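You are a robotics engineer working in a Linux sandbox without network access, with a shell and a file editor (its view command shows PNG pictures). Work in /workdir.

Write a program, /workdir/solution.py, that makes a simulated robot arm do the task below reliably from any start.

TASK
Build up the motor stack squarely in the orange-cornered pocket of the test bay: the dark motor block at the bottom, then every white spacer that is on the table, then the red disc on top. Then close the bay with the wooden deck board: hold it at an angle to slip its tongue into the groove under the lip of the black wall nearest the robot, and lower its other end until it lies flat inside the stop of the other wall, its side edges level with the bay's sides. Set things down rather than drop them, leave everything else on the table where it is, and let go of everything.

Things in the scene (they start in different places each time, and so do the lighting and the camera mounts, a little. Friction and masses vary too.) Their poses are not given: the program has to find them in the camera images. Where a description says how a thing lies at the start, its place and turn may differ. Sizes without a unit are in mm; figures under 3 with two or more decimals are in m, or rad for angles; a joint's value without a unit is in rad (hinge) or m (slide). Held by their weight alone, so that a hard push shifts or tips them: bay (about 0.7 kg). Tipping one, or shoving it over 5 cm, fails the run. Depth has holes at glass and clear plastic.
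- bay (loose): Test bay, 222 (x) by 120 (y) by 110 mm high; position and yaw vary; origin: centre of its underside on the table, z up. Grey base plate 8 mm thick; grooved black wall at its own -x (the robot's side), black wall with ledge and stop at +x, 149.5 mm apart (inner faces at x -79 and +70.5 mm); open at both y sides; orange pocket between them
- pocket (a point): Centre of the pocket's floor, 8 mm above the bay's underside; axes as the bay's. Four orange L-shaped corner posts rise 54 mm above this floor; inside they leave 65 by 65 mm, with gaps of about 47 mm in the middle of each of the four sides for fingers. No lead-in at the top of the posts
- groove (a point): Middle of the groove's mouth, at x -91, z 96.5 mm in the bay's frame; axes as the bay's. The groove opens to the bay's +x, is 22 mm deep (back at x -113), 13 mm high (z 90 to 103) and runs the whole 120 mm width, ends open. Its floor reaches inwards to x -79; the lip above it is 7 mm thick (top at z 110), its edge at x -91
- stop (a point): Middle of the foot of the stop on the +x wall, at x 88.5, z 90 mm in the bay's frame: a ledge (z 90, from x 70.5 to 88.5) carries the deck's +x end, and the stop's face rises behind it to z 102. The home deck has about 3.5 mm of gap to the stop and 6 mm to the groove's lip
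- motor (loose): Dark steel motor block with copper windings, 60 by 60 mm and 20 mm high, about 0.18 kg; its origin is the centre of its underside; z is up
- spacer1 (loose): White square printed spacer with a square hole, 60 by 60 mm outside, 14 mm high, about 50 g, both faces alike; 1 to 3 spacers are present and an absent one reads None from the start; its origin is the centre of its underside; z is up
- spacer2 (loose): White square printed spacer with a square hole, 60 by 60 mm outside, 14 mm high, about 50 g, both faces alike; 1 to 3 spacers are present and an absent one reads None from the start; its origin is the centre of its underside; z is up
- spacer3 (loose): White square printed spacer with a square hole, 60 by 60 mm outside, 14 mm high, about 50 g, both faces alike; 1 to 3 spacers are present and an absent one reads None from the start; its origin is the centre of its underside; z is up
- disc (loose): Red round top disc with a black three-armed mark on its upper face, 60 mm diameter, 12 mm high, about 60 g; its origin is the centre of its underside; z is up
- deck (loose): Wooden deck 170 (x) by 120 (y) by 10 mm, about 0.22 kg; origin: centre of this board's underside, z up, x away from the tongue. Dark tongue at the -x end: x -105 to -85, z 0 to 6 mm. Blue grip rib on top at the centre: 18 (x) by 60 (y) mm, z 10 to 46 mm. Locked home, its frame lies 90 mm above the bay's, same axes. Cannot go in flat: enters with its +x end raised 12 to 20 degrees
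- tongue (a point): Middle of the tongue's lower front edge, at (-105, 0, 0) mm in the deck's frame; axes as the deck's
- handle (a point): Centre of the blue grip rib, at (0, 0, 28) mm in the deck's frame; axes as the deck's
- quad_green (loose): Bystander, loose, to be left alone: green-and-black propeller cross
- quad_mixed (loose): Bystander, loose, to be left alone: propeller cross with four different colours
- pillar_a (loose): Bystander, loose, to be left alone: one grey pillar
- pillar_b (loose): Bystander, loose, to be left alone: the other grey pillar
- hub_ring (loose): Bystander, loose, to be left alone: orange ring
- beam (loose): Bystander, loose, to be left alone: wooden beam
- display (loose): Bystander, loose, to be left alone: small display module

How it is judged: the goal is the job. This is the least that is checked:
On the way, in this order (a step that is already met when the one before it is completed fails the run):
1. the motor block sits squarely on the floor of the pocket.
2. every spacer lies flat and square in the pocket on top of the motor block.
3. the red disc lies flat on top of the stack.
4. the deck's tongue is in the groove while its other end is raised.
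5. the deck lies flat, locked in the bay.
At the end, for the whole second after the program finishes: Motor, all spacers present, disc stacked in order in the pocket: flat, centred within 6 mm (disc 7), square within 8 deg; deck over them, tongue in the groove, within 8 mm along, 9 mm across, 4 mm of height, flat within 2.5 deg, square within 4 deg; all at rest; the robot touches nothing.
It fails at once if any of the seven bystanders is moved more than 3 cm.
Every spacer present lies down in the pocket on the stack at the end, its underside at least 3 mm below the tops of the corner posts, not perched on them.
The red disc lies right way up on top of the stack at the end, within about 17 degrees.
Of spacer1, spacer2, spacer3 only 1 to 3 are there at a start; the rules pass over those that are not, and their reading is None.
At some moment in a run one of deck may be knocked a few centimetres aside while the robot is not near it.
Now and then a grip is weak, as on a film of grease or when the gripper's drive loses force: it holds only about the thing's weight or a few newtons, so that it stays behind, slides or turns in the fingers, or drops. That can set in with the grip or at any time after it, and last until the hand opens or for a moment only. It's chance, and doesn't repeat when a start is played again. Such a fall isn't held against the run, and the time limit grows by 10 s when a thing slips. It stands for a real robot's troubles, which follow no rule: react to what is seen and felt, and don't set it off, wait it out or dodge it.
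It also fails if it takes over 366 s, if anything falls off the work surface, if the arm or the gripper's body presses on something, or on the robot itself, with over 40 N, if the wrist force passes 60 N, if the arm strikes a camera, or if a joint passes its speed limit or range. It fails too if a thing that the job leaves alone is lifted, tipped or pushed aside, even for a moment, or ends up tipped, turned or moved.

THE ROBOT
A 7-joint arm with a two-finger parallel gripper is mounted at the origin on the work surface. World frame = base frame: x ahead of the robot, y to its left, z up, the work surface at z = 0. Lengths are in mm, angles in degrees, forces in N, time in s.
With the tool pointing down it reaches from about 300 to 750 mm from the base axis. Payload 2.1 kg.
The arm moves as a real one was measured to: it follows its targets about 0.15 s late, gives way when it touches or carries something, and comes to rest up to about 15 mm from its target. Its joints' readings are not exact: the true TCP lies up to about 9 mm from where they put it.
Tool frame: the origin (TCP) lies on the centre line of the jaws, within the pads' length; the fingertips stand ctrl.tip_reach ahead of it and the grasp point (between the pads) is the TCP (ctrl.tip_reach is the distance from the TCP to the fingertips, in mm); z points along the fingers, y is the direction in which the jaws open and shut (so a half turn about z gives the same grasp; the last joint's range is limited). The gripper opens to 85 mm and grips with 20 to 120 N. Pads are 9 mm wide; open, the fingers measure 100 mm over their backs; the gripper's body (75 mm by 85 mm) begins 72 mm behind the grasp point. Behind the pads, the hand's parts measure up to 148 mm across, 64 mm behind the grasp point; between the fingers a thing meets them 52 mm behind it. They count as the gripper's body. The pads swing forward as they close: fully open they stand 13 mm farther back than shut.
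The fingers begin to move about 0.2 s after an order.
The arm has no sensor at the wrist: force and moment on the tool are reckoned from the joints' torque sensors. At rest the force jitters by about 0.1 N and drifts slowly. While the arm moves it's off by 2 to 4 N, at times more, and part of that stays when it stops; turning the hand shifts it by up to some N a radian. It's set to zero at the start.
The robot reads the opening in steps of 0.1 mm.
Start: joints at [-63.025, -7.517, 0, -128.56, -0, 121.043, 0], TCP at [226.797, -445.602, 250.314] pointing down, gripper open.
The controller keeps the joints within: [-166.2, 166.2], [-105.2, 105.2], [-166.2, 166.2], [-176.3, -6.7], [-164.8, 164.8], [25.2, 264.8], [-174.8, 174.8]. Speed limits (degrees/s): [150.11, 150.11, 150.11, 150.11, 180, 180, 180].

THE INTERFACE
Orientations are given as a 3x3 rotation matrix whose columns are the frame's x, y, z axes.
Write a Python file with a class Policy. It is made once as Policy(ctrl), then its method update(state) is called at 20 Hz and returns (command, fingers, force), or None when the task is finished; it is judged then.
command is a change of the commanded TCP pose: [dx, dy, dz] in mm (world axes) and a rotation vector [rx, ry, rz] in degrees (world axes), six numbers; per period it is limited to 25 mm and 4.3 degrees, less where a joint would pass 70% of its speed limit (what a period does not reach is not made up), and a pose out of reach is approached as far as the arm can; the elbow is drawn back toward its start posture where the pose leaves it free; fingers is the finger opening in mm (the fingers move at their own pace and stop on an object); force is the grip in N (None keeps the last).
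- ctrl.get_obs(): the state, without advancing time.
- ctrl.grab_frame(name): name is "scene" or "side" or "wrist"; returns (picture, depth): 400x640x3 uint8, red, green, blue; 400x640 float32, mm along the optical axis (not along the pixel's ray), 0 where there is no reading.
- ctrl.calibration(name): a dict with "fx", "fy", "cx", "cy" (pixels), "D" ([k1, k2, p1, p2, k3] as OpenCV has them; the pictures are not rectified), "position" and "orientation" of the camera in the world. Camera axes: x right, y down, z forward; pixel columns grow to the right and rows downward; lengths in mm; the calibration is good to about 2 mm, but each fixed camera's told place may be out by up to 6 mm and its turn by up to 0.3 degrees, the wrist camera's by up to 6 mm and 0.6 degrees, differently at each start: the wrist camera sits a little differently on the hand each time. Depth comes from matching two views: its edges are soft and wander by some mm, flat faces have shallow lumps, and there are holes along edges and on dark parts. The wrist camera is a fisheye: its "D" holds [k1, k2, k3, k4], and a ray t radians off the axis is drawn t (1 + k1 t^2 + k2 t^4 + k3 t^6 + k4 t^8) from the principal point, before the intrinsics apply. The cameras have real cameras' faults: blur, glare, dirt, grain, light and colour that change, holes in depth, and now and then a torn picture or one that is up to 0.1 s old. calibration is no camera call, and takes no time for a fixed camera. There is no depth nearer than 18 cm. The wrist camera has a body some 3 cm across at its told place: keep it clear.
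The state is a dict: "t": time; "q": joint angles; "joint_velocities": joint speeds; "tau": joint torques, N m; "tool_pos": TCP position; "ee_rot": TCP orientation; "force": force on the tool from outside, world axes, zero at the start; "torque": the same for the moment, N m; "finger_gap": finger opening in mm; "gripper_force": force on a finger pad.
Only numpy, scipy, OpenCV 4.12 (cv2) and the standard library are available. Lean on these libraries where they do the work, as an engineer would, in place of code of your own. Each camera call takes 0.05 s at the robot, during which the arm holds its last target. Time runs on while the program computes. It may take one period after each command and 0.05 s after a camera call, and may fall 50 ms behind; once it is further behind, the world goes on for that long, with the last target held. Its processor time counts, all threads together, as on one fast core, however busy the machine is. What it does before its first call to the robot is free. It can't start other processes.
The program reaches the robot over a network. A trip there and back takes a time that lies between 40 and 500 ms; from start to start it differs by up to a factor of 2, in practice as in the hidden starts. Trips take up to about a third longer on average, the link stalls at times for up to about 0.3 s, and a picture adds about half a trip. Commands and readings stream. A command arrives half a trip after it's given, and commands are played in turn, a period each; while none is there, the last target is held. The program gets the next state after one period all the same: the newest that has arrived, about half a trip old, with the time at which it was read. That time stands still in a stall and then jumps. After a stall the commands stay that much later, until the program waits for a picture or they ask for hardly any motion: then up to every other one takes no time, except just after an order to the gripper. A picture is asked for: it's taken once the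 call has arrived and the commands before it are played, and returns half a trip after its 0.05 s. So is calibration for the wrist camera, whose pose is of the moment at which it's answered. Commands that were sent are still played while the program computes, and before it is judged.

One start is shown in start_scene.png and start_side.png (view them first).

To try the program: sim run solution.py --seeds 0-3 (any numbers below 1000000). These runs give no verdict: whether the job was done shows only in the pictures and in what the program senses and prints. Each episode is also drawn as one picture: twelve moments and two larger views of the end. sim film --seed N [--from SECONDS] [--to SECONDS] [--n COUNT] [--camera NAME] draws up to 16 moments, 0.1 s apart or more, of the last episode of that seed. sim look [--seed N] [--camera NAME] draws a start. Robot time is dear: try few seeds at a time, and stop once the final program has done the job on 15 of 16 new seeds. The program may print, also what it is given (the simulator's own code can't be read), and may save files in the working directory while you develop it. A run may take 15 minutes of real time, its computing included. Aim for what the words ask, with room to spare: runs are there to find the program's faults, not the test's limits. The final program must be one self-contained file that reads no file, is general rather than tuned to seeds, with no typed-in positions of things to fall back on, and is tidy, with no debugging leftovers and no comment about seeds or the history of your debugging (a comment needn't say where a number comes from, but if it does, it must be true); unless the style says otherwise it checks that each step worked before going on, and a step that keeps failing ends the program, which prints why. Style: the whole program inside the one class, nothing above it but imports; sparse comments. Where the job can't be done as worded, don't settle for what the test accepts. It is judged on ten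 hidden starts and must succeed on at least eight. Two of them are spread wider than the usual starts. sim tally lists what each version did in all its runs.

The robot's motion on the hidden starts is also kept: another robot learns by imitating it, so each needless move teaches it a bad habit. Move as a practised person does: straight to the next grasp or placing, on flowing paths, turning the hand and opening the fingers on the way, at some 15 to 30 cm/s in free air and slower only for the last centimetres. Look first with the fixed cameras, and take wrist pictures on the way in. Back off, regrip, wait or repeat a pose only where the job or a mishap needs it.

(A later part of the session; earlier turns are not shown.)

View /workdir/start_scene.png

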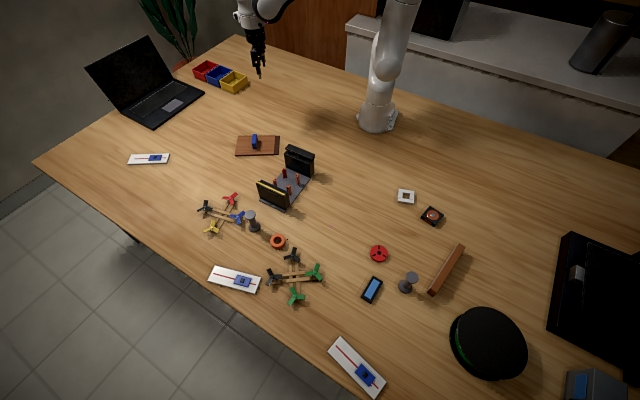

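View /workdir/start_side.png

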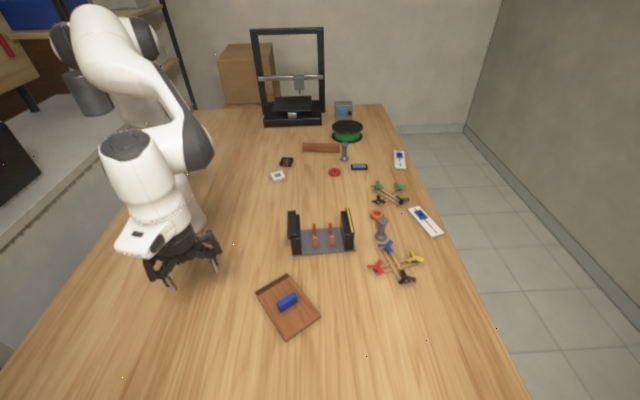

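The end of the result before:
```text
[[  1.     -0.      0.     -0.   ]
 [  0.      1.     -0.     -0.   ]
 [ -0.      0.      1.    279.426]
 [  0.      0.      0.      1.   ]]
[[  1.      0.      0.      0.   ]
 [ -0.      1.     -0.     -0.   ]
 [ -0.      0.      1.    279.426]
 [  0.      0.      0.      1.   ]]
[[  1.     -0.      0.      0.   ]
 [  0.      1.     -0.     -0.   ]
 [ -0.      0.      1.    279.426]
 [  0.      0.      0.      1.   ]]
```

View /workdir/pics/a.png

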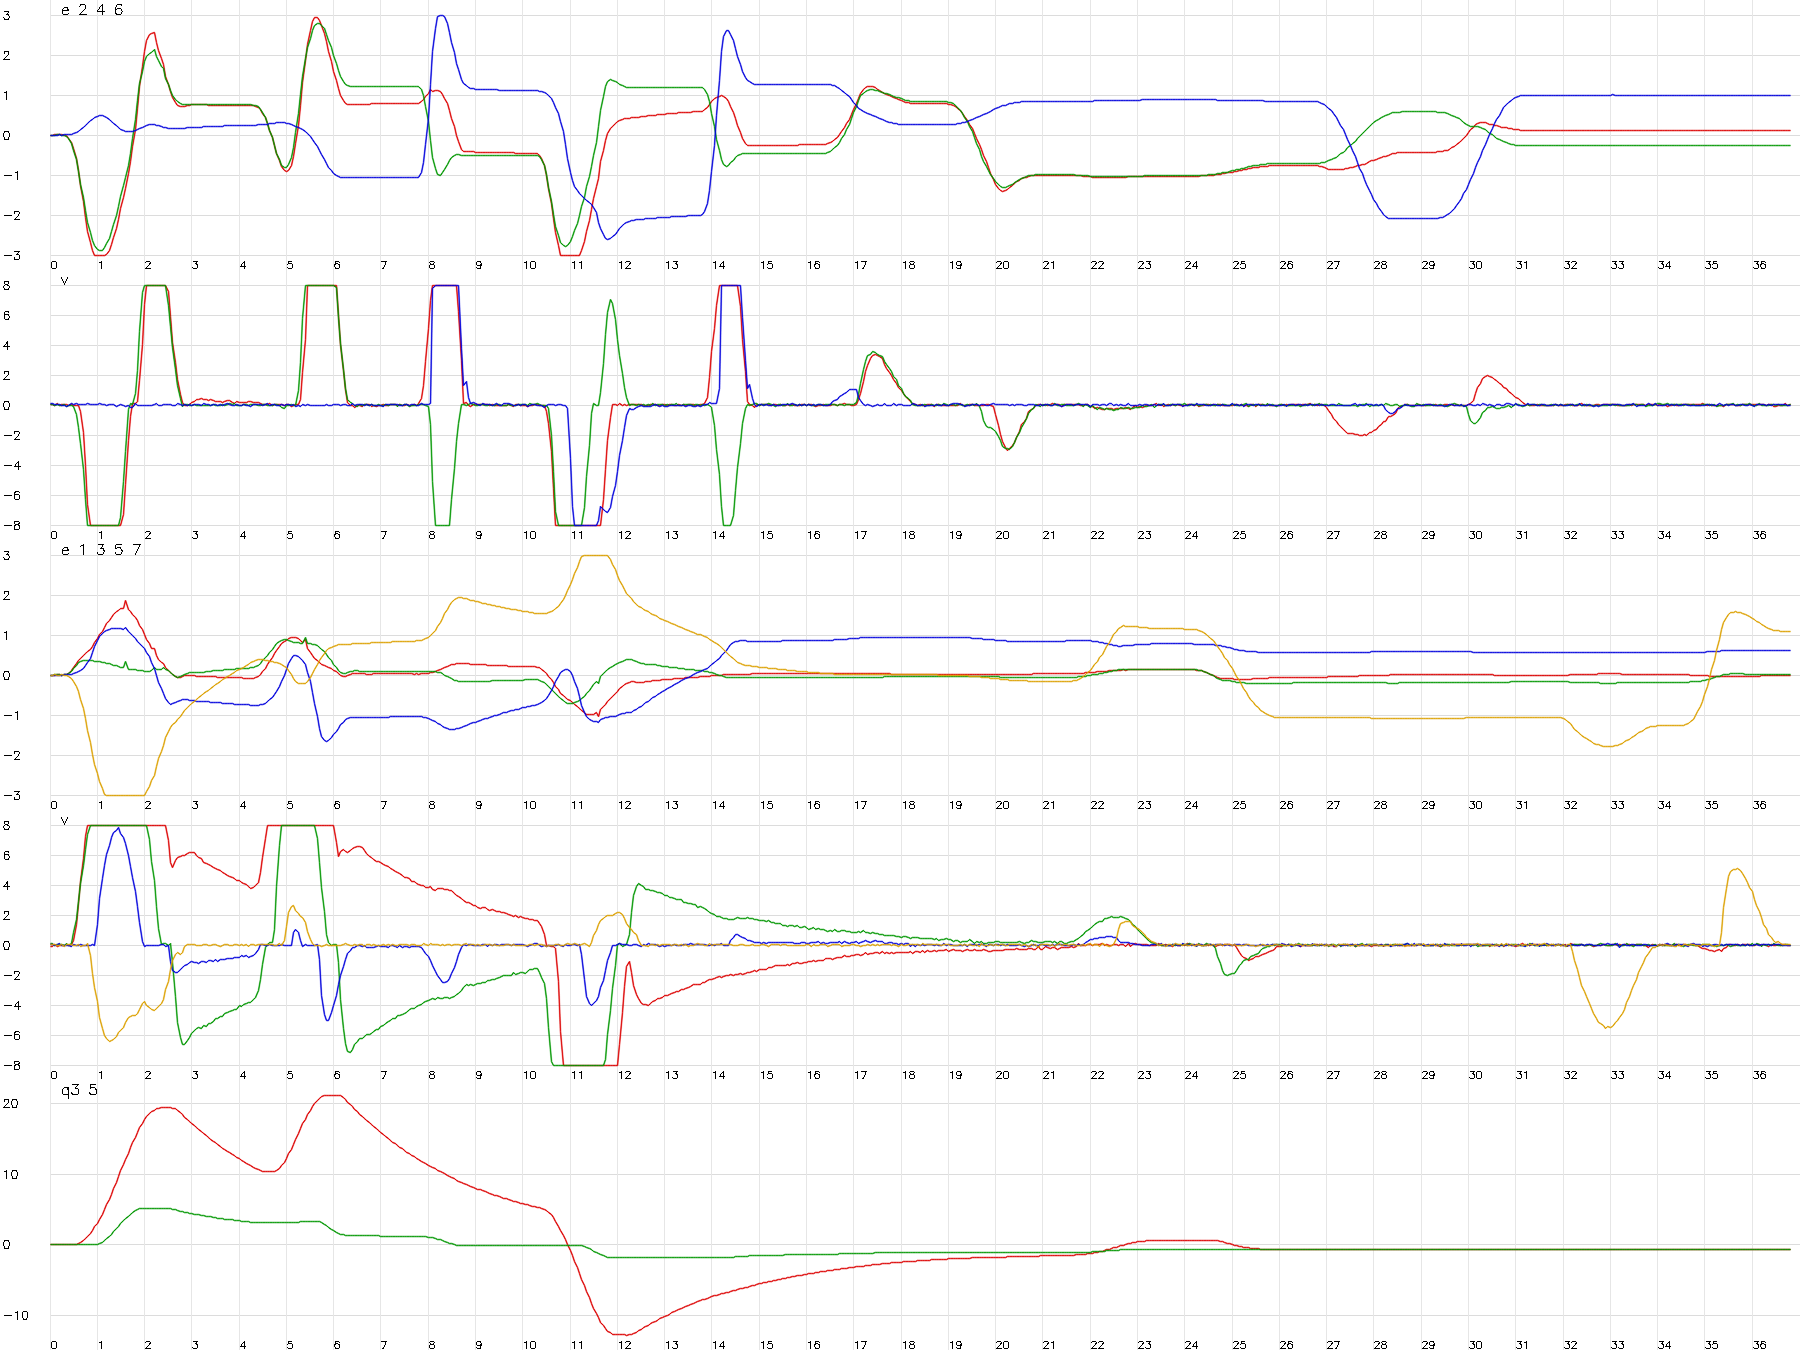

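```bash
cd /workdir; cat > idn.py <<'E'
import pickle,numpy as np
from plot import plot
from kin import *
np.set_printoptions(precision=3,suppress=True)
L=pickle.load(open(f'data/dyn1.pkl','rb')); t=np.arange(len(L))*.05
V=np.radians([l[0]['joint_velocities'] for l in L])
Kq=np.diag([40,30,50,25,35,25,10.]);Dq=np.diag([4,6,5,5,3,2,1.])
def tau(kx,lag,off,z0):
    o=[]
    for k in range(len(L)):
        s=L[k][0];_,p,R=L[max(k-lag,0)]
        if z0: p=p+np.array([226.797,-445.602,250.314])-L[0][1]; R=R@L[0][2].T@frames([-63.025,-7.517,0,-128.56,0,121.043,0])[-1,:3,:3]
        e=np.radians(np.linalg.pinv(jac(s['q'],s['tool_pos']))@np.r_[p-s['tool_pos'],Rot.from_matrix(R@s['ee_rot'].T).as_rotvec(degrees=True)])
        J=jac(s['q'],s['tool_pos']-off*s['ee_rot'][:,2]);J[:3]*=180/np.pi/1000
        o.append((Kq+J.T@np.diag([kx]*3+[15]*3)@J)@e-(Dq+J.T@np.diag([37]*3+[2]*3)@J)@V[k])
    return np.array(o)
res=[]
for kx in (250,400,750,1200):
  for lag in (2,3):
    for off in (0,172.4):
     for z0 in (0,1):
      T=tau(kx,lag,off,z0);r=[];c=[]
      for j in (1,3,5):
        m=(abs(V[:,j])>.006)&(abs(V).max(1)<.15);A=np.c_[np.sign(V[m,j]),np.ones(m.sum())];x=np.linalg.lstsq(A,T[m,j])[0];r.append(np.median(abs(A@x-T[m,j]))/x[0]);c.append(x)
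      res.append((np.mean(np.abs(r)),kx,lag,off,z0,np.ravel(c)))
res.sort(key=lambda r:r[0])
for r in res[:8]:print(r)
T=np.clip(tau(*res[0][1:5]),-3,3)
plot([(f'j{j+1}',t,np.c_[T[:,j],np.clip(V[:,j]*30,-1,1)]) for j in range(7)],'pics/a.png',H=190)
E
python3 idn.py
```

View /workdir/pics/a.png

```text
(np.float64(0.1809115773241313), 400, 3, 172.4, 1, array([ 0.988, -0.797,  0.808,  0.37 ,  0.974, -0.077]))
(np.float64(0.18549832548618173), 400, 3, 172.4, 0, array([ 0.986, -0.402,  0.805,  0.167,  0.973, -0.141]))
(np.float64(0.1949074698937264), 750, 3, 172.4, 1, array([ 1.723, -1.173,  1.489,  0.549,  0.935,  0.055]))
(np.float64(0.20265022418918407), 750, 3, 172.4, 0, array([ 1.721, -0.554,  1.484,  0.183,  0.935, -0.035]))
(np.float64(0.2281385592417473), 1200, 3, 172.4, 1, array([ 2.668, -1.656,  2.364,  0.779,  0.885,  0.226]))
(np.float64(0.23129110240207437), 1200, 3, 172.4, 0, array([ 2.666, -0.748,  2.358,  0.204,  0.887,  0.102]))
(np.float64(0.23714512189589834), 250, 3, 172.4, 1, array([ 0.673, -0.636,  0.516,  0.294,  0.99 , -0.134]))
(np.float64(0.2410562891758752), 250, 3, 172.4, 0, array([ 0.671, -0.338,  0.514,  0.16 ,  0.989, -0.187]))
```

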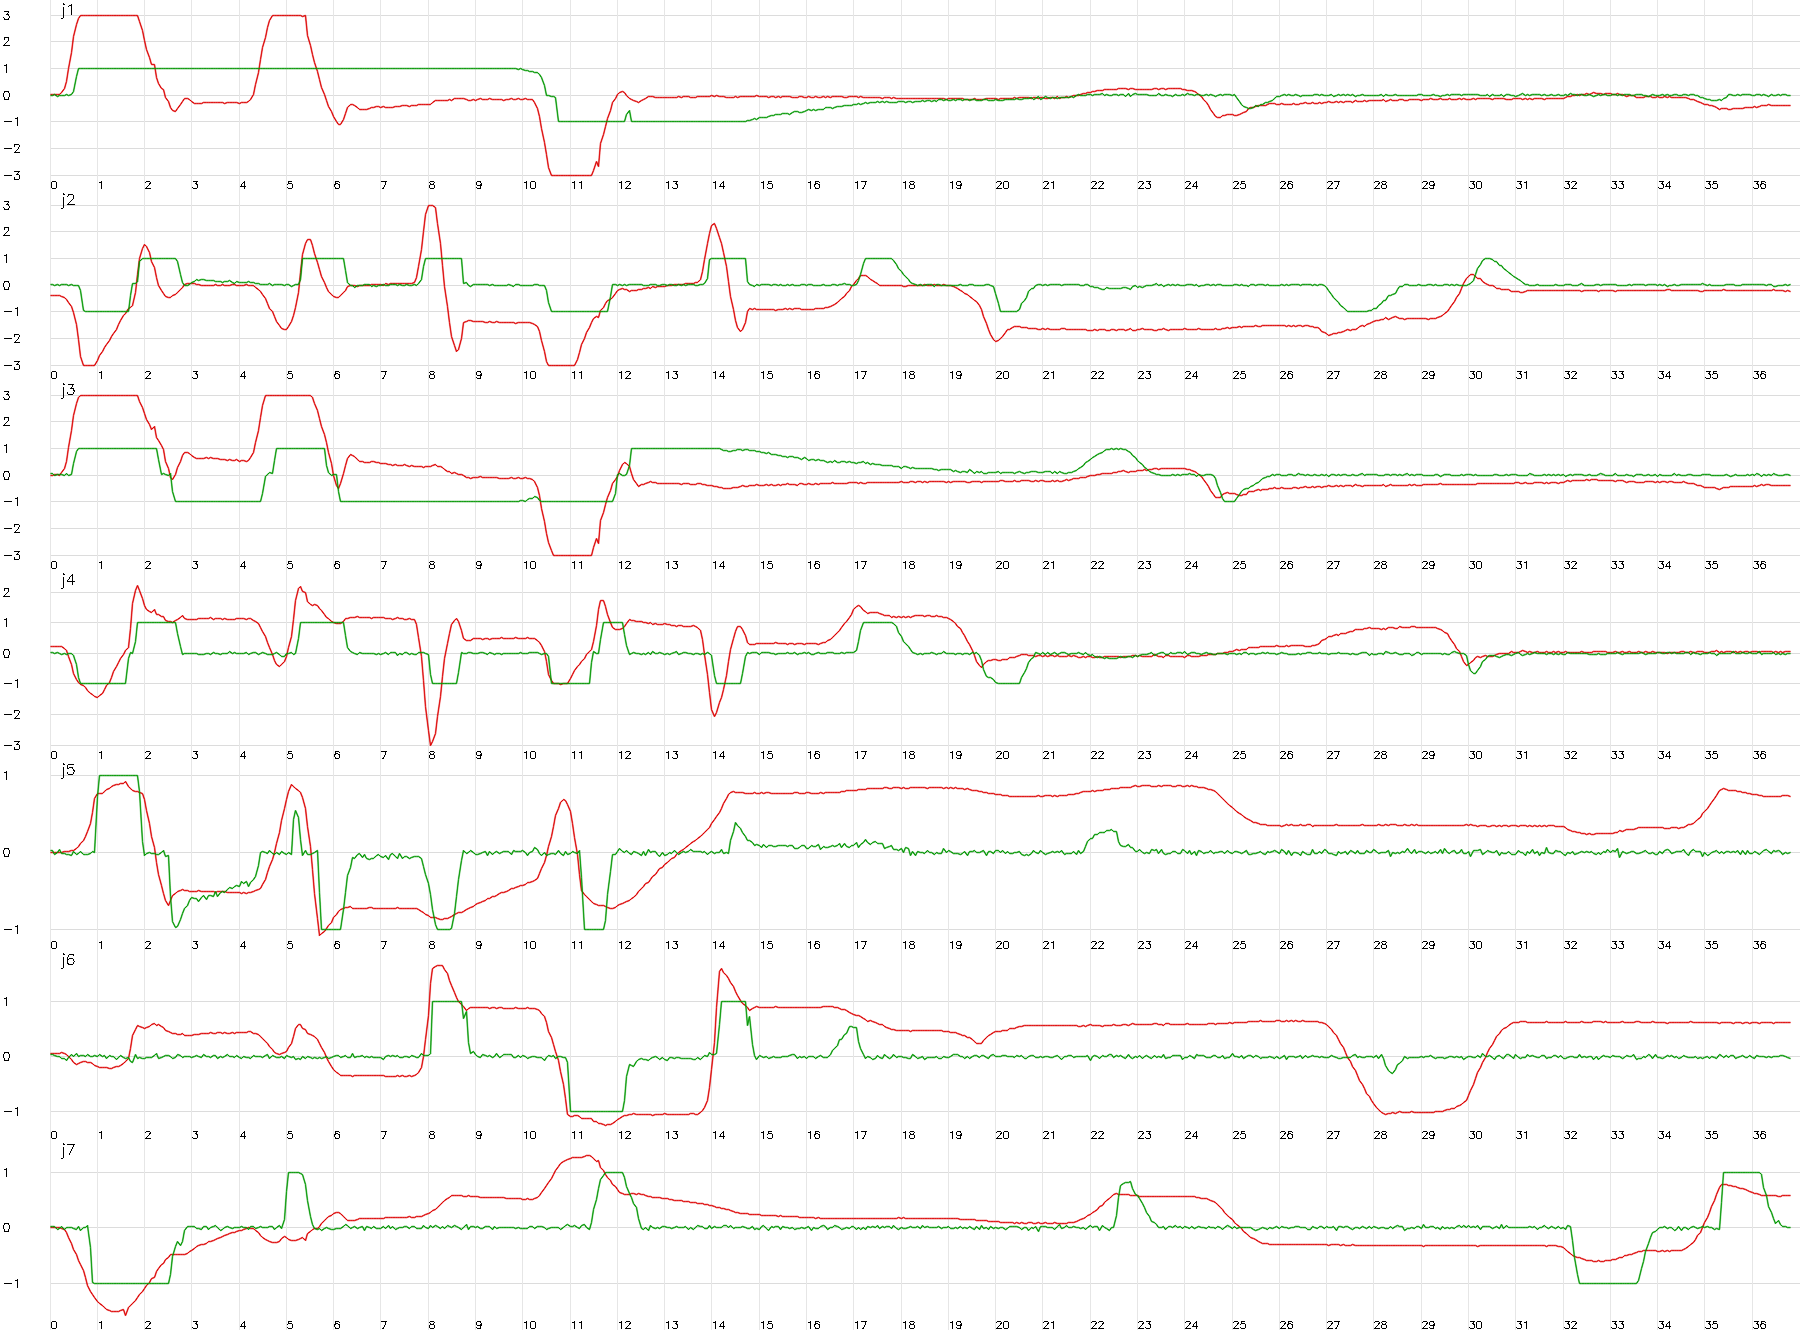

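```bash
cd /workdir; cat > v.py <<'E'
import pickle,cv2,numpy as np
def ortho(im,c,z,res=2):
    x,y=np.meshgrid(np.arange(200,850,res),np.arange(-550,600,res),indexing='ij')
    P=(np.stack([x,y,0*x+z],-1)-c['position'])@c['orientation']
    return cv2.remap(im,(P[...,0]/P[...,2]*c['fx']+c['cx']).astype('f4'),(P[...,1]/P[...,2]*c['fy']+c['cy']).astype('f4'),cv2.INTER_LINEAR)
o=[]
for s in range(1,16):
    d=pickle.load(open(f'data/s{s}.pkl','rb'))
    a=ortho(d['scene'][0][0],d['scene_cal'],14)
    bg=cv2.resize(cv2.medianBlur(cv2.resize(a,None,fx=.25,fy=.25,interpolation=cv2.INTER_AREA),41),a.shape[1::-1])
    o.append(np.clip(a/(bg+1.)*110,0,255).astype('u1')[...,::-1])
cv2.imwrite('pics/a.png',np.vstack([np.hstack(o[i:i+3]) for i in range(0,15,3)]))
E
python3 v.py
```

View /workdir/pics/a.png

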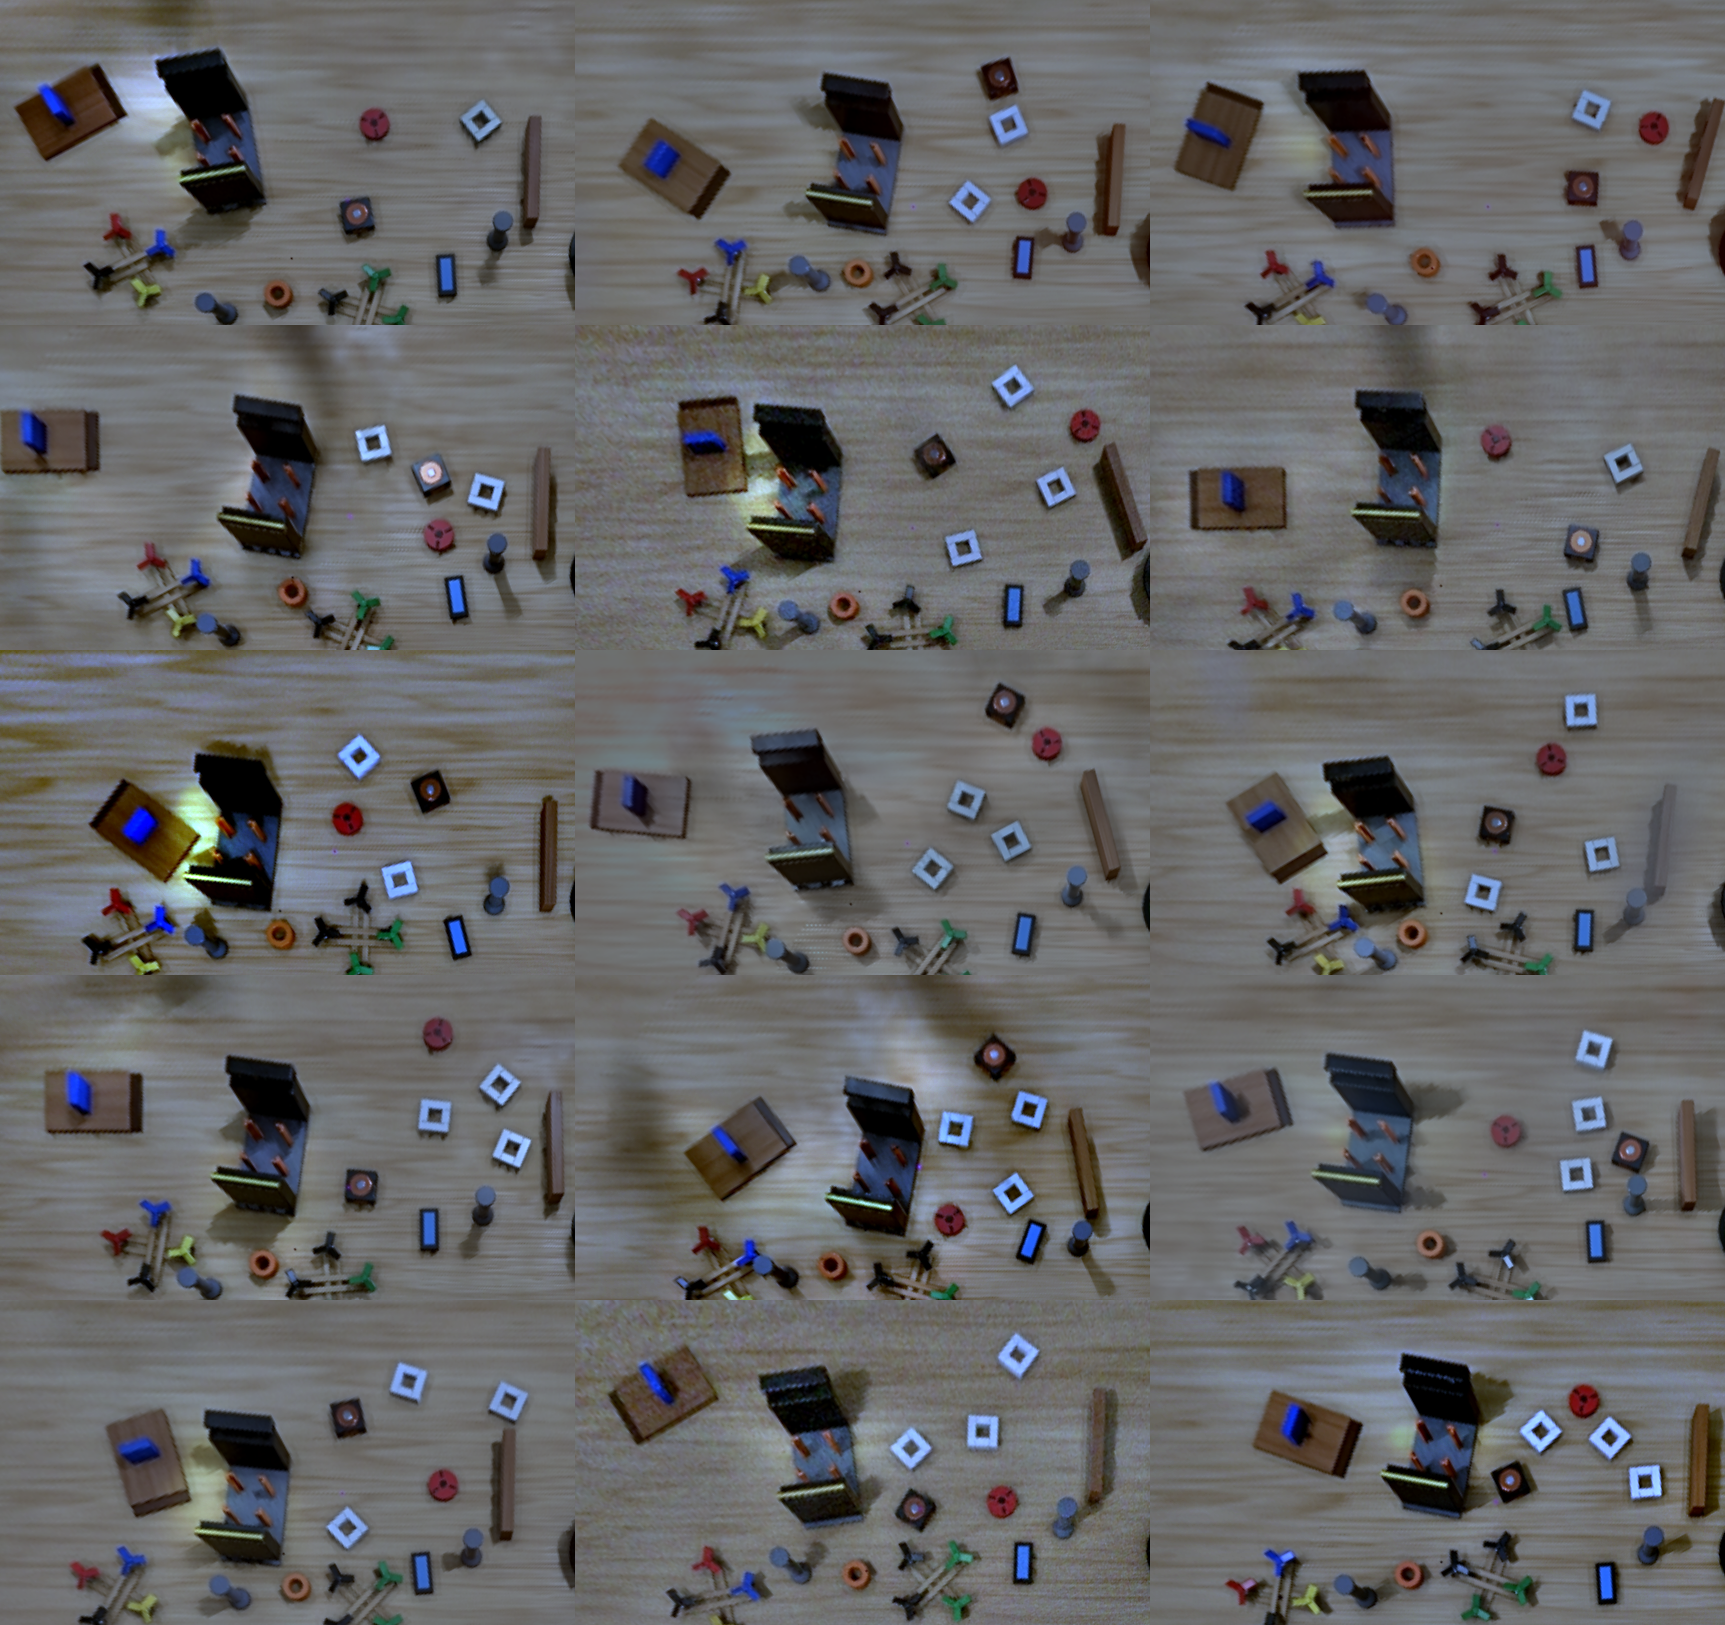

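```bash
cd /workdir; cat > base.py <<'E'
from types import SimpleNamespace

import cv2
import numpy as np
from scipy import ndimage
from scipy.spatial.transform import Rotation


class Policy:
    DT = 0.05
    DOWN = np.diag([1.0, -1.0, -1.0])
    HEIGHT = {"motor": 20.0, "spacer": 14.0, "disc": 12.0, "deck": 10.0, "bay": 62.0}
    LINKS = [(0, 333, 0), (0, 0, -90), (0, 316, 90), (82.5, 0, 90), (-82.5, 384, -90), (0, 0, 90), (88, 107, 90)]
    JOINT_SPRING = np.diag([40.0, 30, 50, 25, 35, 25, 10])
    FLANGE_SPRING = np.diag([400.0, 400, 400, 15, 15, 15])
    FRICTION = np.array([0.3, 0.75, 0.3, 0.6, 0.62, 0.85, 0.42])
    SAG = np.array([0, -0.4, 0, 0.25, 0, -0.1, 0])

    def __init__(self, ctrl):
        cv2.setNumThreads(1)
        self.ctrl = ctrl
        self.shapes = self.build_shapes()
        self.state = ctrl.get_obs()
        self.sent = self.hand()
        self.goal = np.r_[self.sent[:3, 3], Rotation.from_matrix(self.sent[:3, :3] @ self.DOWN).as_euler("ZYX", degrees=True)]
        self.trail = [self.sent] * 12
        self.aim = self.sent
        self.trim = np.zeros(6)
        self.slack = np.zeros(7)
        self.opening, self.grip, self.load = 85.0, 60.0, 0.0
        self.job = self.run()

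    def update(self, state):
        self.state = state
        try:
            next(self.job)
        except StopIteration:
            return None
        return self.servo(), self.opening, self.grip

    # Geometry

    @staticmethod
    def pose(x=0.0, y=0.0, z=0.0, yaw=0.0, pitch=0.0, roll=0.0):
        T = np.eye(4)
        T[:3, :3] = Rotation.from_euler("ZYX", [yaw, pitch, roll], degrees=True).as_matrix()
        T[:3, 3] = x, y, z
        return T

    @staticmethod
    def apply(T, points):
        return np.asarray(points, float) @ T[:3, :3].T + T[:3, 3]

    @staticmethod
    def heading(T):
        return np.degrees(np.arctan2(T[1, 0], T[0, 0]))

    @staticmethod
    def difference(A, B):
        return np.r_[A[:3, 3] - B[:3, 3], Rotation.from_matrix(A[:3, :3] @ B[:3, :3].T).as_rotvec(degrees=True)]

    @staticmethod
    def nudged(T, step):
        T = T.copy()
        T[:3, :3] = Rotation.from_rotvec(step[3:], degrees=True).as_matrix() @ T[:3, :3]
        T[:3, 3] += step[:3]
        return T

    def hand(self):
        T = np.eye(4)
        T[:3, :3], T[:3, 3] = self.state["ee_rot"], self.state["tool_pos"]
        return T

    def tool(self, goal):
        return self.pose(*goal) @ np.diag([1.0, -1, -1, 1])

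    # Arm

    def axes(self):
        T, frames = np.eye(4), []
        for (a, d, twist), q in zip(self.LINKS, self.state["q"]):
            T = T @ self.pose(x=a, roll=twist) @ self.pose(z=d, yaw=q)
            frames.append(T)
        frames = np.array(frames)
        return frames[:, :3, 2], frames[:, :3, 3]

    def servo(self):
        wanted, hand = self.tool(self.goal), self.hand()
        self.trail = self.trail[1:] + [wanted]
        weight = np.array([1, 1, 1, 3, 3, 3])
        error = min((self.difference(T, hand) for T in self.trail[2:7]), key=lambda e: np.linalg.norm(e * weight))
        speed = np.linalg.norm(self.difference(self.trail[8], self.trail[2]) * weight) / (6 * self.DT)
        gain = 2.0 * self.DT / (1 + (speed / 50) ** 2)
        self.trim = np.clip(self.trim * (0.95 if speed > 120 else 1) + gain * np.clip(error, -4, 4), -12 / weight, 12 / weight)
        aim = self.nudged(wanted, self.trim)
        axes, origins = self.axes()
        tip, flange = (np.vstack([np.cross(axes, p - origins).T / 1000, axes.T]) for p in (hand[:3, 3], origins[-1]))
        units = np.repeat([1000, 180 / np.pi], 3)
        inverse = np.linalg.pinv(tip)
        elbow = (np.eye(7) - inverse @ tip)[:, 2]
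        turn = np.degrees(inverse @ (self.difference(aim, self.aim) / units))
        turn -= 0.35 * self.DT * self.state["q"][2] * elbow / max(elbow[2], 0.2)
        self.slack = np.clip(self.slack + np.clip(turn / 0.06, -0.7, 0.7), -1, 1)
        torque = self.FRICTION * self.slack + self.SAG + tip[2] * self.load
        spring = self.JOINT_SPRING + flange.T @ self.FLANGE_SPRING @ flange
        target = self.nudged(aim, tip @ np.linalg.solve(spring, torque) * units)
        step = self.difference(target, self.sent)
        step /= max(1, np.linalg.norm(step[:3]) / 24, np.linalg.norm(step[3:]) / 4.2)
        self.aim, self.sent = aim, self.nudged(self.sent, step)
        return step

    def wait(self, seconds):
        for _ in range(round(seconds / self.DT)):
            yield

    def move(self, *goals, speed=300.0, overlap=0.5):
        start, legs, end, last = self.goal.copy(), [], 0.0, 0.0
        for leg in np.diff([start, *goals], axis=0):
            length, angle = np.linalg.norm(leg[:3]), np.linalg.norm(leg[3:])
            span = max(1.4 * length / speed, np.sqrt(length / 130), angle / 50, np.sqrt(angle / 40), 0.2)
            begin = end - overlap * min(span, last)
            legs.append((leg, begin, span))
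            end, last = begin + span, span
        for t in np.arange(self.DT, end + self.DT, self.DT):
            self.goal = start + sum(leg * np.sin(np.clip((t - begin) / span, 0, 1) * np.pi / 2) ** 2 for leg, begin, span in legs)
            yield

    # Vision

    @staticmethod
    def box(x0, x1, y0, y1, z0, z1, colour):
        (x0, x1), (y0, y1) = sorted((x0, x1)), sorted((y0, y1))
        return np.array([(x0, y0), (x1, y0), (x1, y1), (x0, y1)], float), z0, z1, colour

    @staticmethod
    def drum(radius, z0, z1, colour):
        a = np.linspace(0, 2 * np.pi, 24, endpoint=False)
        return radius * np.c_[np.cos(a), np.sin(a)], z0, z1, colour

    def build_shapes(self):
        box, drum = self.box, self.drum
        black, orange, white = (0.15, 0.18, 0.28), (1.0, 0.55, 0.4), (1.15, 1.45, 2.0)
        posts = [box(sx * a, sx * 36.5, sy * b, sy * 36.5, 8, 62, orange)
                 for sx in (-1, 1) for sy in (-1, 1) for a, b in ((32.5, 23.5), (23.5, 32.5))]
        return {
            "motor": [box(-30, 30, -30, 30, 0, 20, (0.25, 0.27, 0.4)), drum(20, 20, 20, (0.9, 0.6, 0.55)), drum(7, 20.1, 20.1, (0.9, 1.0, 1.3))],
            "spacer": [box(-30, 30, s * 14, s * 30, 0, 14, white) for s in (-1, 1)] + [box(s * 14, s * 30, -14, 14, 0, 14, white) for s in (-1, 1)],
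            "disc": [drum(30, 0, 12, (0.95, 0.3, 0.42)), drum(6, 12, 12, black)],
            "deck": [box(-105, -85, -60, 60, 0, 6, (0.35, 0.28, 0.3)), box(-85, 85, -60, 60, 0, 10, (0.7, 0.57, 0.55)), box(-9, 9, -30, 30, 10, 46, (0.2, 0.4, 1.4))],
            "bay": [box(-111, 111, -60, 60, 0, 8, (0.4, 0.5, 0.8)), *posts,
                    box(-113, -79, -60, 60, 8, 90, black), box(-121, -113, -60, 60, 90, 103, black), box(-121, -91, -60, 60, 103, 110, black),
                    box(70.5, 96.5, -60, 60, 8, 90, black), box(88.5, 96.5, -60, 60, 90, 102, black), box(88.5, 96.5, -60, 60, 102, 102, (1.1, 1.25, 0.7))],
        }

    def faces(self, solids, T, eye):
        eye_local = self.apply(np.linalg.inv(T), eye)
        def order(solid):
            return solid[1], -np.linalg.norm(np.clip(eye_local[:2], solid[0].min(0), solid[0].max(0)) - eye_local[:2])
        for outline, z0, z1, colour in sorted(solids, key=order):
            low, top = (self.apply(T, np.c_[outline, np.full(len(outline), z)]) for z in (z0, z1))
            if z1 > z0:
                along, towards = outline - np.roll(outline, 1, 0), eye_local[:2] - outline
                for i in np.flatnonzero(along[:, 1] * towards[:, 0] > along[:, 0] * towards[:, 1]):
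                    yield np.array([low[i - 1], low[i], top[i], top[i - 1]]), 0.6 * np.array(colour)
            yield top, np.array(colour)

    def pixels(self, view, points):
        p = (points - view.T[:3, 3]) @ view.T[:3, :3]
        lens = view.lens
        if len(lens["D"]) == 4:
            r = np.hypot(p[..., 0], p[..., 1]) + 1e-9
            t = np.arctan2(r, p[..., 2])
            scale = t * np.polyval([*lens["D"][::-1], 1], t * t) / r
        else:
            scale = 1 / p[..., 2]
        return (p[..., :2] * scale[..., None] * (lens["fx"], lens["fy"]) + (lens["cx"], lens["cy"])).astype(np.float32)

    def cloud(self, view, stride=2):
        v, u = np.nonzero(view.depth[::stride, ::stride])
        uv, lens = np.c_[u, v][:, None] * float(stride), view.lens
        K = np.array([[lens["fx"], 0, lens["cx"]], [0, lens["fy"], lens["cy"]], [0, 0, 1]])
        rays = (cv2.fisheye if len(lens["D"]) == 4 else cv2).undistortPoints(uv, K, np.asarray(lens["D"], float))[:, 0]
        return self.apply(view.T, np.c_[rays, np.ones(len(u))] * view.depth[v * stride, u * stride, None]), view.image[v * stride, u * stride]

    def plan(self, view, centre, half, cell):
        """The picture laid on the level plane through centre, in shares of the table's colour."""
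        x, y = np.meshgrid(*(np.arange(-round(h / cell), round(h / cell) + 1) * cell for h in np.broadcast_to(half, 2)))
        uv = self.pixels(view, np.dstack([x, y, 0 * x]) + centre)
        return cv2.remap(view.image, uv, None, cv2.INTER_LINEAR, borderMode=cv2.BORDER_REPLICATE) / view.wood

    def make_view(self, image, depth, lens, T=None):
        if T is None:
            T = np.eye(4); T[:3, :3], T[:3, 3] = lens["orientation"], lens["position"]
        view = SimpleNamespace(image=image, depth=depth, lens=lens, T=T)
        points, colours = self.cloud(view)
        near = (np.abs(points[:, 0] - 480) < 330) & (np.abs(points[:, 1]) < 650)
        points, colours = points[near], colours[near]
        A, plane = np.c_[points[:, :2], np.ones(len(points))], np.zeros(3)
        for band in (25, 10, 6):
            table = np.abs(points[:, 2] - A @ plane) < band
            plane = np.linalg.lstsq(A[table], points[table, 2], rcond=None)[0]
        points[:, 2] -= A @ plane
        view.wood = np.median(colours[table], axis=0).astype(np.float32) + 2
        view.points, view.colours, view.plane = points, colours / view.wood, plane
        return view

    def match(self, view, kind, centre, reach, yaws, cell=3.0):
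        """Correlate drawings of a thing with the picture around centre; yields (score, pose), best first."""
        solids, eye = self.shapes[kind], view.T[:3, 3]
        level = np.add(centre, [0, 0, self.HEIGHT[kind]])
        n = round({"bay": 190, "deck": 130}.get(kind, 45) / cell)
        reach = np.round(np.broadcast_to(reach, 2) / cell) * cell
        picture = self.plan(view, level, reach + n * cell, cell)
        mix = np.float32([[1, -1, 0], [0, -0.6, 0.6], [0.25, 0.25, 0.1]])
        picture = cv2.transform(np.minimum(picture, 2.5), mix)
        scores = []
        for yaw in yaws:
            drawing = np.ones((6 * n + 3, 6 * n + 3, 3), np.float32)
            for corners, colour in self.faces(solids, self.pose(*centre, yaw), eye):
                flat = eye + (corners - eye) * ((level[2] - eye[2]) / (corners[:, 2:] - eye[2]))
                cv2.fillConvexPoly(drawing, np.round((flat - level)[:, :2] * 3 / cell + 3 * n + 1).astype(np.int32), colour.tolist())
            drawing = cv2.transform(cv2.blur(drawing, (5, 5))[1::3, 1::3], mix)
            scores.append(cv2.matchTemplate(picture, drawing, cv2.TM_CCOEFF_NORMED))
        best, which = np.max(scores, axis=0), np.argmax(scores, axis=0)
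        while True:
            _, score, _, (u, v) = cv2.minMaxLoc(best)
            yield score, self.pose(centre[0] + u * cell - reach[0], centre[1] + v * cell - reach[1], centre[2], yaws[which[v, u]])
            cv2.circle(best, (u, v), round(50 / cell), -1, -1)
E
cat > t1.py <<'E'
import pickle,numpy as np,time,cv2
from base import *
cv2.setNumThreads(1)
np.set_printoptions(precision=3,suppress=True,linewidth=200)
P=Policy.__new__(Policy);P.shapes=P.build_shapes()
f=lambda r:'%.2f(%d,%d,%d)'%(r[0],*r[1][:2,3],P.heading(r[1]))
for s in range(16):
    d=pickle.load(open(f'data/s{s}.pkl','rb'));t=time.time()
    V=[P.make_view(*d[n][0],d[n+'_cal']) for n in ('scene','side')]
    print(s,[round(v.plane@[480,0,1],1) for v in V])
    for k,n,y in (('motor',2,range(0,90,15)),('spacer',4,range(0,90,15)),('disc',2,[0])):
        print('  ',k,end=' ')
        for v in V:
            g=P.match(v,k,[470,150,0],(270,480),y,4);print(*[f(next(g)) for _ in range(n)],end=' | ')
        print()
    p=np.vstack([v.points for v in V]);c=np.vstack([v.colours for v in V])
    m=(p[:,2]>75)&(p[:,2]<115)&(p[:,0]>250)&(p[:,0]<700)&(abs(p[:,1])<250);ctr=np.r_[np.percentile(p[m,:2],[10,90],axis=0).mean(0),0]
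    print('   bay',[f(next(P.match(v,'bay',ctr,60,range(-30,31,4),4))) for v in V],time.time()-t)
E
python3 t1.py
```

```text
0 [np.float64(1.1), np.float64(1.5)]
   motor 0.80(430,330,0) 0.54(542,-290,75) | 0.72(434,330,0) 0.57(602,294,0) | 
   spacer 0.86(314,326,45) 0.86(374,462,59) 0.41(718,342,0) 0.38(302,-174,0) | 0.83(382,462,59) 0.82(322,326,45) 0.49(722,374,0) 0.48(446,-178,0) | 
   disc 0.93(598,310,0) 0.58(718,-258,0) | 0.92(602,306,0) 0.57(734,-242,0) | 
   bay ['0.87(541,45,-9)', '0.76(545,37,-9)'] 0.4925251007080078
1 [np.float64(-0.9), np.float64(-1.6)]
   motor 0.84(630,162,0) 0.52(450,198,0) | 0.82(626,150,15) 0.54(486,534,29) | 
   spacer 0.77(438,410,45) 0.44(370,50,0) 0.44(382,514,15) 0.42(386,586,0) | 0.80(438,402,29) 0.49(534,618,0) 0.47(742,346,0) 0.44(374,498,0) | 
   disc 0.93(442,198,0) 0.62(658,-318,0) | 0.92(442,186,0) 0.61(662,-314,0) | 
   bay ['0.82(507,-99,9)', '0.78(503,-115,9)'] 0.38477015495300293
2 [np.float64(-10.4), np.float64(-0.2)]
   motor 0.75(358,298,15) 0.53(386,-18,0) | 0.85(358,294,15) 0.62(582,350,0) | 
   spacer 0.88(446,318,29) 0.85(598,238,45) 0.46(538,18,29) 0.42(714,366,0) | 0.81(450,314,29) 0.79(606,238,59) 0.49(718,362,75) 0.47(626,74,0) | 
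   disc 0.93(582,362,0) 0.74(742,14,0) | 0.80(586,362,0) 0.56(478,-186,0) | 
   bay ['0.89(547,24,-9)', '0.58(547,12,-9)'] 0.4116802215576172
3 [np.float64(2.0), np.float64(-4.7)]
   motor 0.77(574,314,0) 0.50(430,566,0) | 0.79(574,302,0) 0.56(454,430,0) | 
   spacer 0.86(418,334,59) 0.46(526,-142,45) 0.44(558,-298,75) 0.43(730,342,0) | 0.81(418,322,59) 0.50(726,330,15) 0.44(342,462,0) 0.42(590,398,0) | 
   disc 0.94(450,458,0) 0.82(722,-2,0) | 0.89(454,442,0) 0.70(722,-2,0) | 
   bay ['0.86(537,-130,2)', '0.77(537,-138,2)'] 0.4494335651397705
4 [np.float64(3.3), np.float64(-0.7)]
   motor 0.54(378,-42,0) 0.53(634,534,15) | 0.70(498,306,15) 0.55(438,126,0) | 
   spacer 0.86(434,194,15) 0.84(530,422,75) 0.46(318,258,15) 0.43(338,-142,0) | 0.86(530,418,75) 0.54(738,378,0) 0.46(266,-322,0) 0.45(266,398,0) | 
   disc 0.90(618,326,0) 0.79(734,34,0) | 0.91(614,322,0) 0.76(734,38,0) | 
   bay ['0.75(545,7,-9)', '0.74(545,3,-9)'] 0.6119492053985596
5 [np.float64(0.5), np.float64(2.9)]
   motor 0.78(462,166,29) 0.52(394,-150,0) | 0.61(458,170,29) 0.58(458,-62,15) | 
   spacer 0.84(522,410,29) 0.84(322,326,29) 0.82(642,226,15) 0.38(662,58,15) | 0.81(518,422,29) 0.78(642,234,15) 0.73(318,334,29) 0.59(258,202,0) | 
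   disc 0.92(398,470,0) 0.59(742,-318,0) | 0.90(394,474,0) 0.48(198,50,0) | 
   bay ['0.70(558,-87,-6)', '0.65(554,-87,-2)'] 0.49491286277770996
6 [np.float64(2.0), np.float64(1.0)]
   motor 0.71(634,310,75) 0.54(434,142,15) | 0.73(634,310,0) 0.59(426,130,75) | 
   spacer 0.75(474,398,29) 0.46(402,310,0) 0.41(406,-290,0) 0.40(234,246,15) | 0.84(474,402,29) 0.42(426,270,0) 0.41(458,-26,0) 0.40(538,-330,0) | 
   disc 0.88(430,138,0) 0.47(742,-22,0) | 0.66(426,146,0) 0.56(634,322,0) | 
   bay ['0.81(529,-34,-2)', '0.80(525,-34,-2)'] 0.49574923515319824
7 [np.float64(1.8), np.float64(3.7)]
   motor 0.85(482,310,29) 0.46(442,-122,15) | 0.73(478,306,15) 0.58(474,354,0) | 
   spacer 0.90(410,166,45) 0.82(658,250,15) 0.49(550,-270,59) 0.42(362,50,0) | 0.87(410,166,45) 0.85(658,250,15) 0.39(198,454,0) 0.38(314,-138,0) | 
   disc 0.95(534,142,0) 0.62(706,-318,0) | 0.81(534,146,0) 0.54(714,-306,0) | 
   bay ['0.59(604,-57,-6)', '0.66(604,-61,-6)'] 0.5289106369018555
8 [np.float64(-5.5), np.float64(-2.5)]
   motor 0.83(310,310,59) 0.52(618,518,15) | 0.76(302,298,59) 0.54(490,482,75) | 
   spacer 0.82(578,322,29) 0.81(634,166,45) 0.77(498,230,75) 0.41(394,26,0) | 0.86(626,154,59) 0.85(570,314,29) 0.84(490,222,75) 0.35(694,-202,0) | 
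   disc 0.93(382,394,0) 0.59(738,-310,0) | 0.91(374,382,0) 0.62(742,-298,0) | 
   bay ['0.79(562,-67,6)', '0.82(554,-75,6)'] 0.5989186763763428
9 [np.float64(-2.7), np.float64(5.5)]
   motor 0.82(550,142,75) 0.51(454,-162,29) | 0.75(546,138,75) 0.62(414,238,0) | 
   spacer 0.88(318,310,0) 0.87(682,114,75) 0.84(606,354,15) 0.43(598,-82,59) | 0.85(602,354,15) 0.84(678,114,75) 0.84(314,310,0) 0.45(350,-206,15) | 
   disc 0.93(414,250,0) 0.61(706,-254,0) | 0.81(410,246,0) 0.55(298,558,0) | 
   bay ['0.72(608,-73,6)', '0.62(604,-81,6)'] 0.4362983703613281
10 [np.float64(-7.1), np.float64(1.8)]
   motor 0.85(622,170,0) 0.54(318,322,0) | 0.78(614,174,0) 0.62(310,322,0) | 
   spacer 0.85(478,318,0) 0.81(418,450,45) 0.79(546,474,59) 0.41(498,190,0) | 0.84(410,458,45) 0.84(474,326,0) 0.83(538,482,75) 0.50(702,330,0) | 
   disc 0.90(314,322,0) 0.61(726,-318,0) | 0.86(306,334,0) 0.57(734,-298,0) | 
   bay ['0.82(562,-10,-9)', '0.68(554,-6,-6)'] 0.47846460342407227
11 [np.float64(1.2), np.float64(10.1)]
   motor 0.76(362,286,45) 0.49(650,478,15) | 0.73(366,294,45) 0.54(530,470,59) | 
   spacer 0.87(466,358,75) 0.85(634,326,29) 0.85(506,210,75) 0.49(390,-278,0) | 0.85(638,334,29) 0.82(470,366,75) 0.50(382,434,0) 0.47(734,386,0) | 
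   disc 0.90(686,198,0) 0.56(730,-290,0) | 0.68(686,206,0) 0.59(742,-270,0) | 
   bay ['0.60(601,68,-9)', '0.67(601,72,-9)'] 0.42090415954589844
12 [np.float64(-6.7), np.float64(3.2)]
   motor 0.84(554,410,75) 0.52(514,162,45) | 0.79(538,410,75) 0.57(442,46,0) | 
   spacer 0.87(346,338,75) 0.85(478,326,15) 0.84(598,302,0) 0.43(730,322,0) | 0.88(330,338,75) 0.88(462,326,15) 0.85(586,302,0) 0.49(714,358,0) | 
   disc 0.92(510,158,0) 0.64(734,14,0) | 0.94(494,162,0) 0.78(730,18,0) | 
   bay ['0.79(553,-97,-6)', '0.79(541,-101,-6)'] 0.6263971328735352
13 [np.float64(-2.8), np.float64(2.9)]
   motor 0.86(434,146,15) 0.53(590,-262,29) | 0.60(430,146,15) 0.56(562,326,0) | 
   spacer 0.90(654,142,45) 0.89(362,266,75) 0.84(398,466,59) 0.45(606,-54,45) | 0.85(358,270,75) 0.83(650,146,45) 0.80(398,474,59) 0.60(530,-226,15) | 
   disc 0.96(566,334,0) 0.47(430,142,0) | 0.91(562,338,0) 0.49(458,270,0) | 
   bay ['0.72(615,-40,-6)', '0.50(611,-44,-6)'] 0.6103558540344238
14 [np.float64(-3.4), np.float64(-5.3)]
   motor 0.85(618,130,59) 0.57(414,502,0) | 0.71(614,118,59) 0.54(434,486,45) | 
   spacer 0.88(494,122,45) 0.88(306,334,59) 0.87(462,266,0) 0.45(722,326,0) | 0.91(458,250,0) 0.89(494,110,45) 0.85(306,322,59) 0.46(718,346,0) | 
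   disc 0.95(598,302,0) 0.73(742,14,0) | 0.92(594,290,0) 0.71(742,14,0) | 
   bay ['0.76(536,-49,9)', '0.72(532,-65,9)'] 0.515045166015625
15 [np.float64(-4.4), np.float64(-2.9)]
   motor 0.82(562,170,29) 0.56(594,550,0) | 0.72(562,162,29) 0.57(406,158,0) | 
   spacer 0.88(562,438,0) 0.88(474,370,45) 0.88(462,230,45) 0.43(538,626,0) | 0.87(558,434,0) 0.87(474,366,45) 0.75(462,226,45) 0.41(314,-90,0) | 
   disc 0.94(398,314,0) 0.70(742,-34,0) | 0.90(394,310,0) 0.78(742,-30,0) | 
   bay ['0.75(513,28,-9)', '0.79(509,24,-9)'] 0.39167118072509766
```

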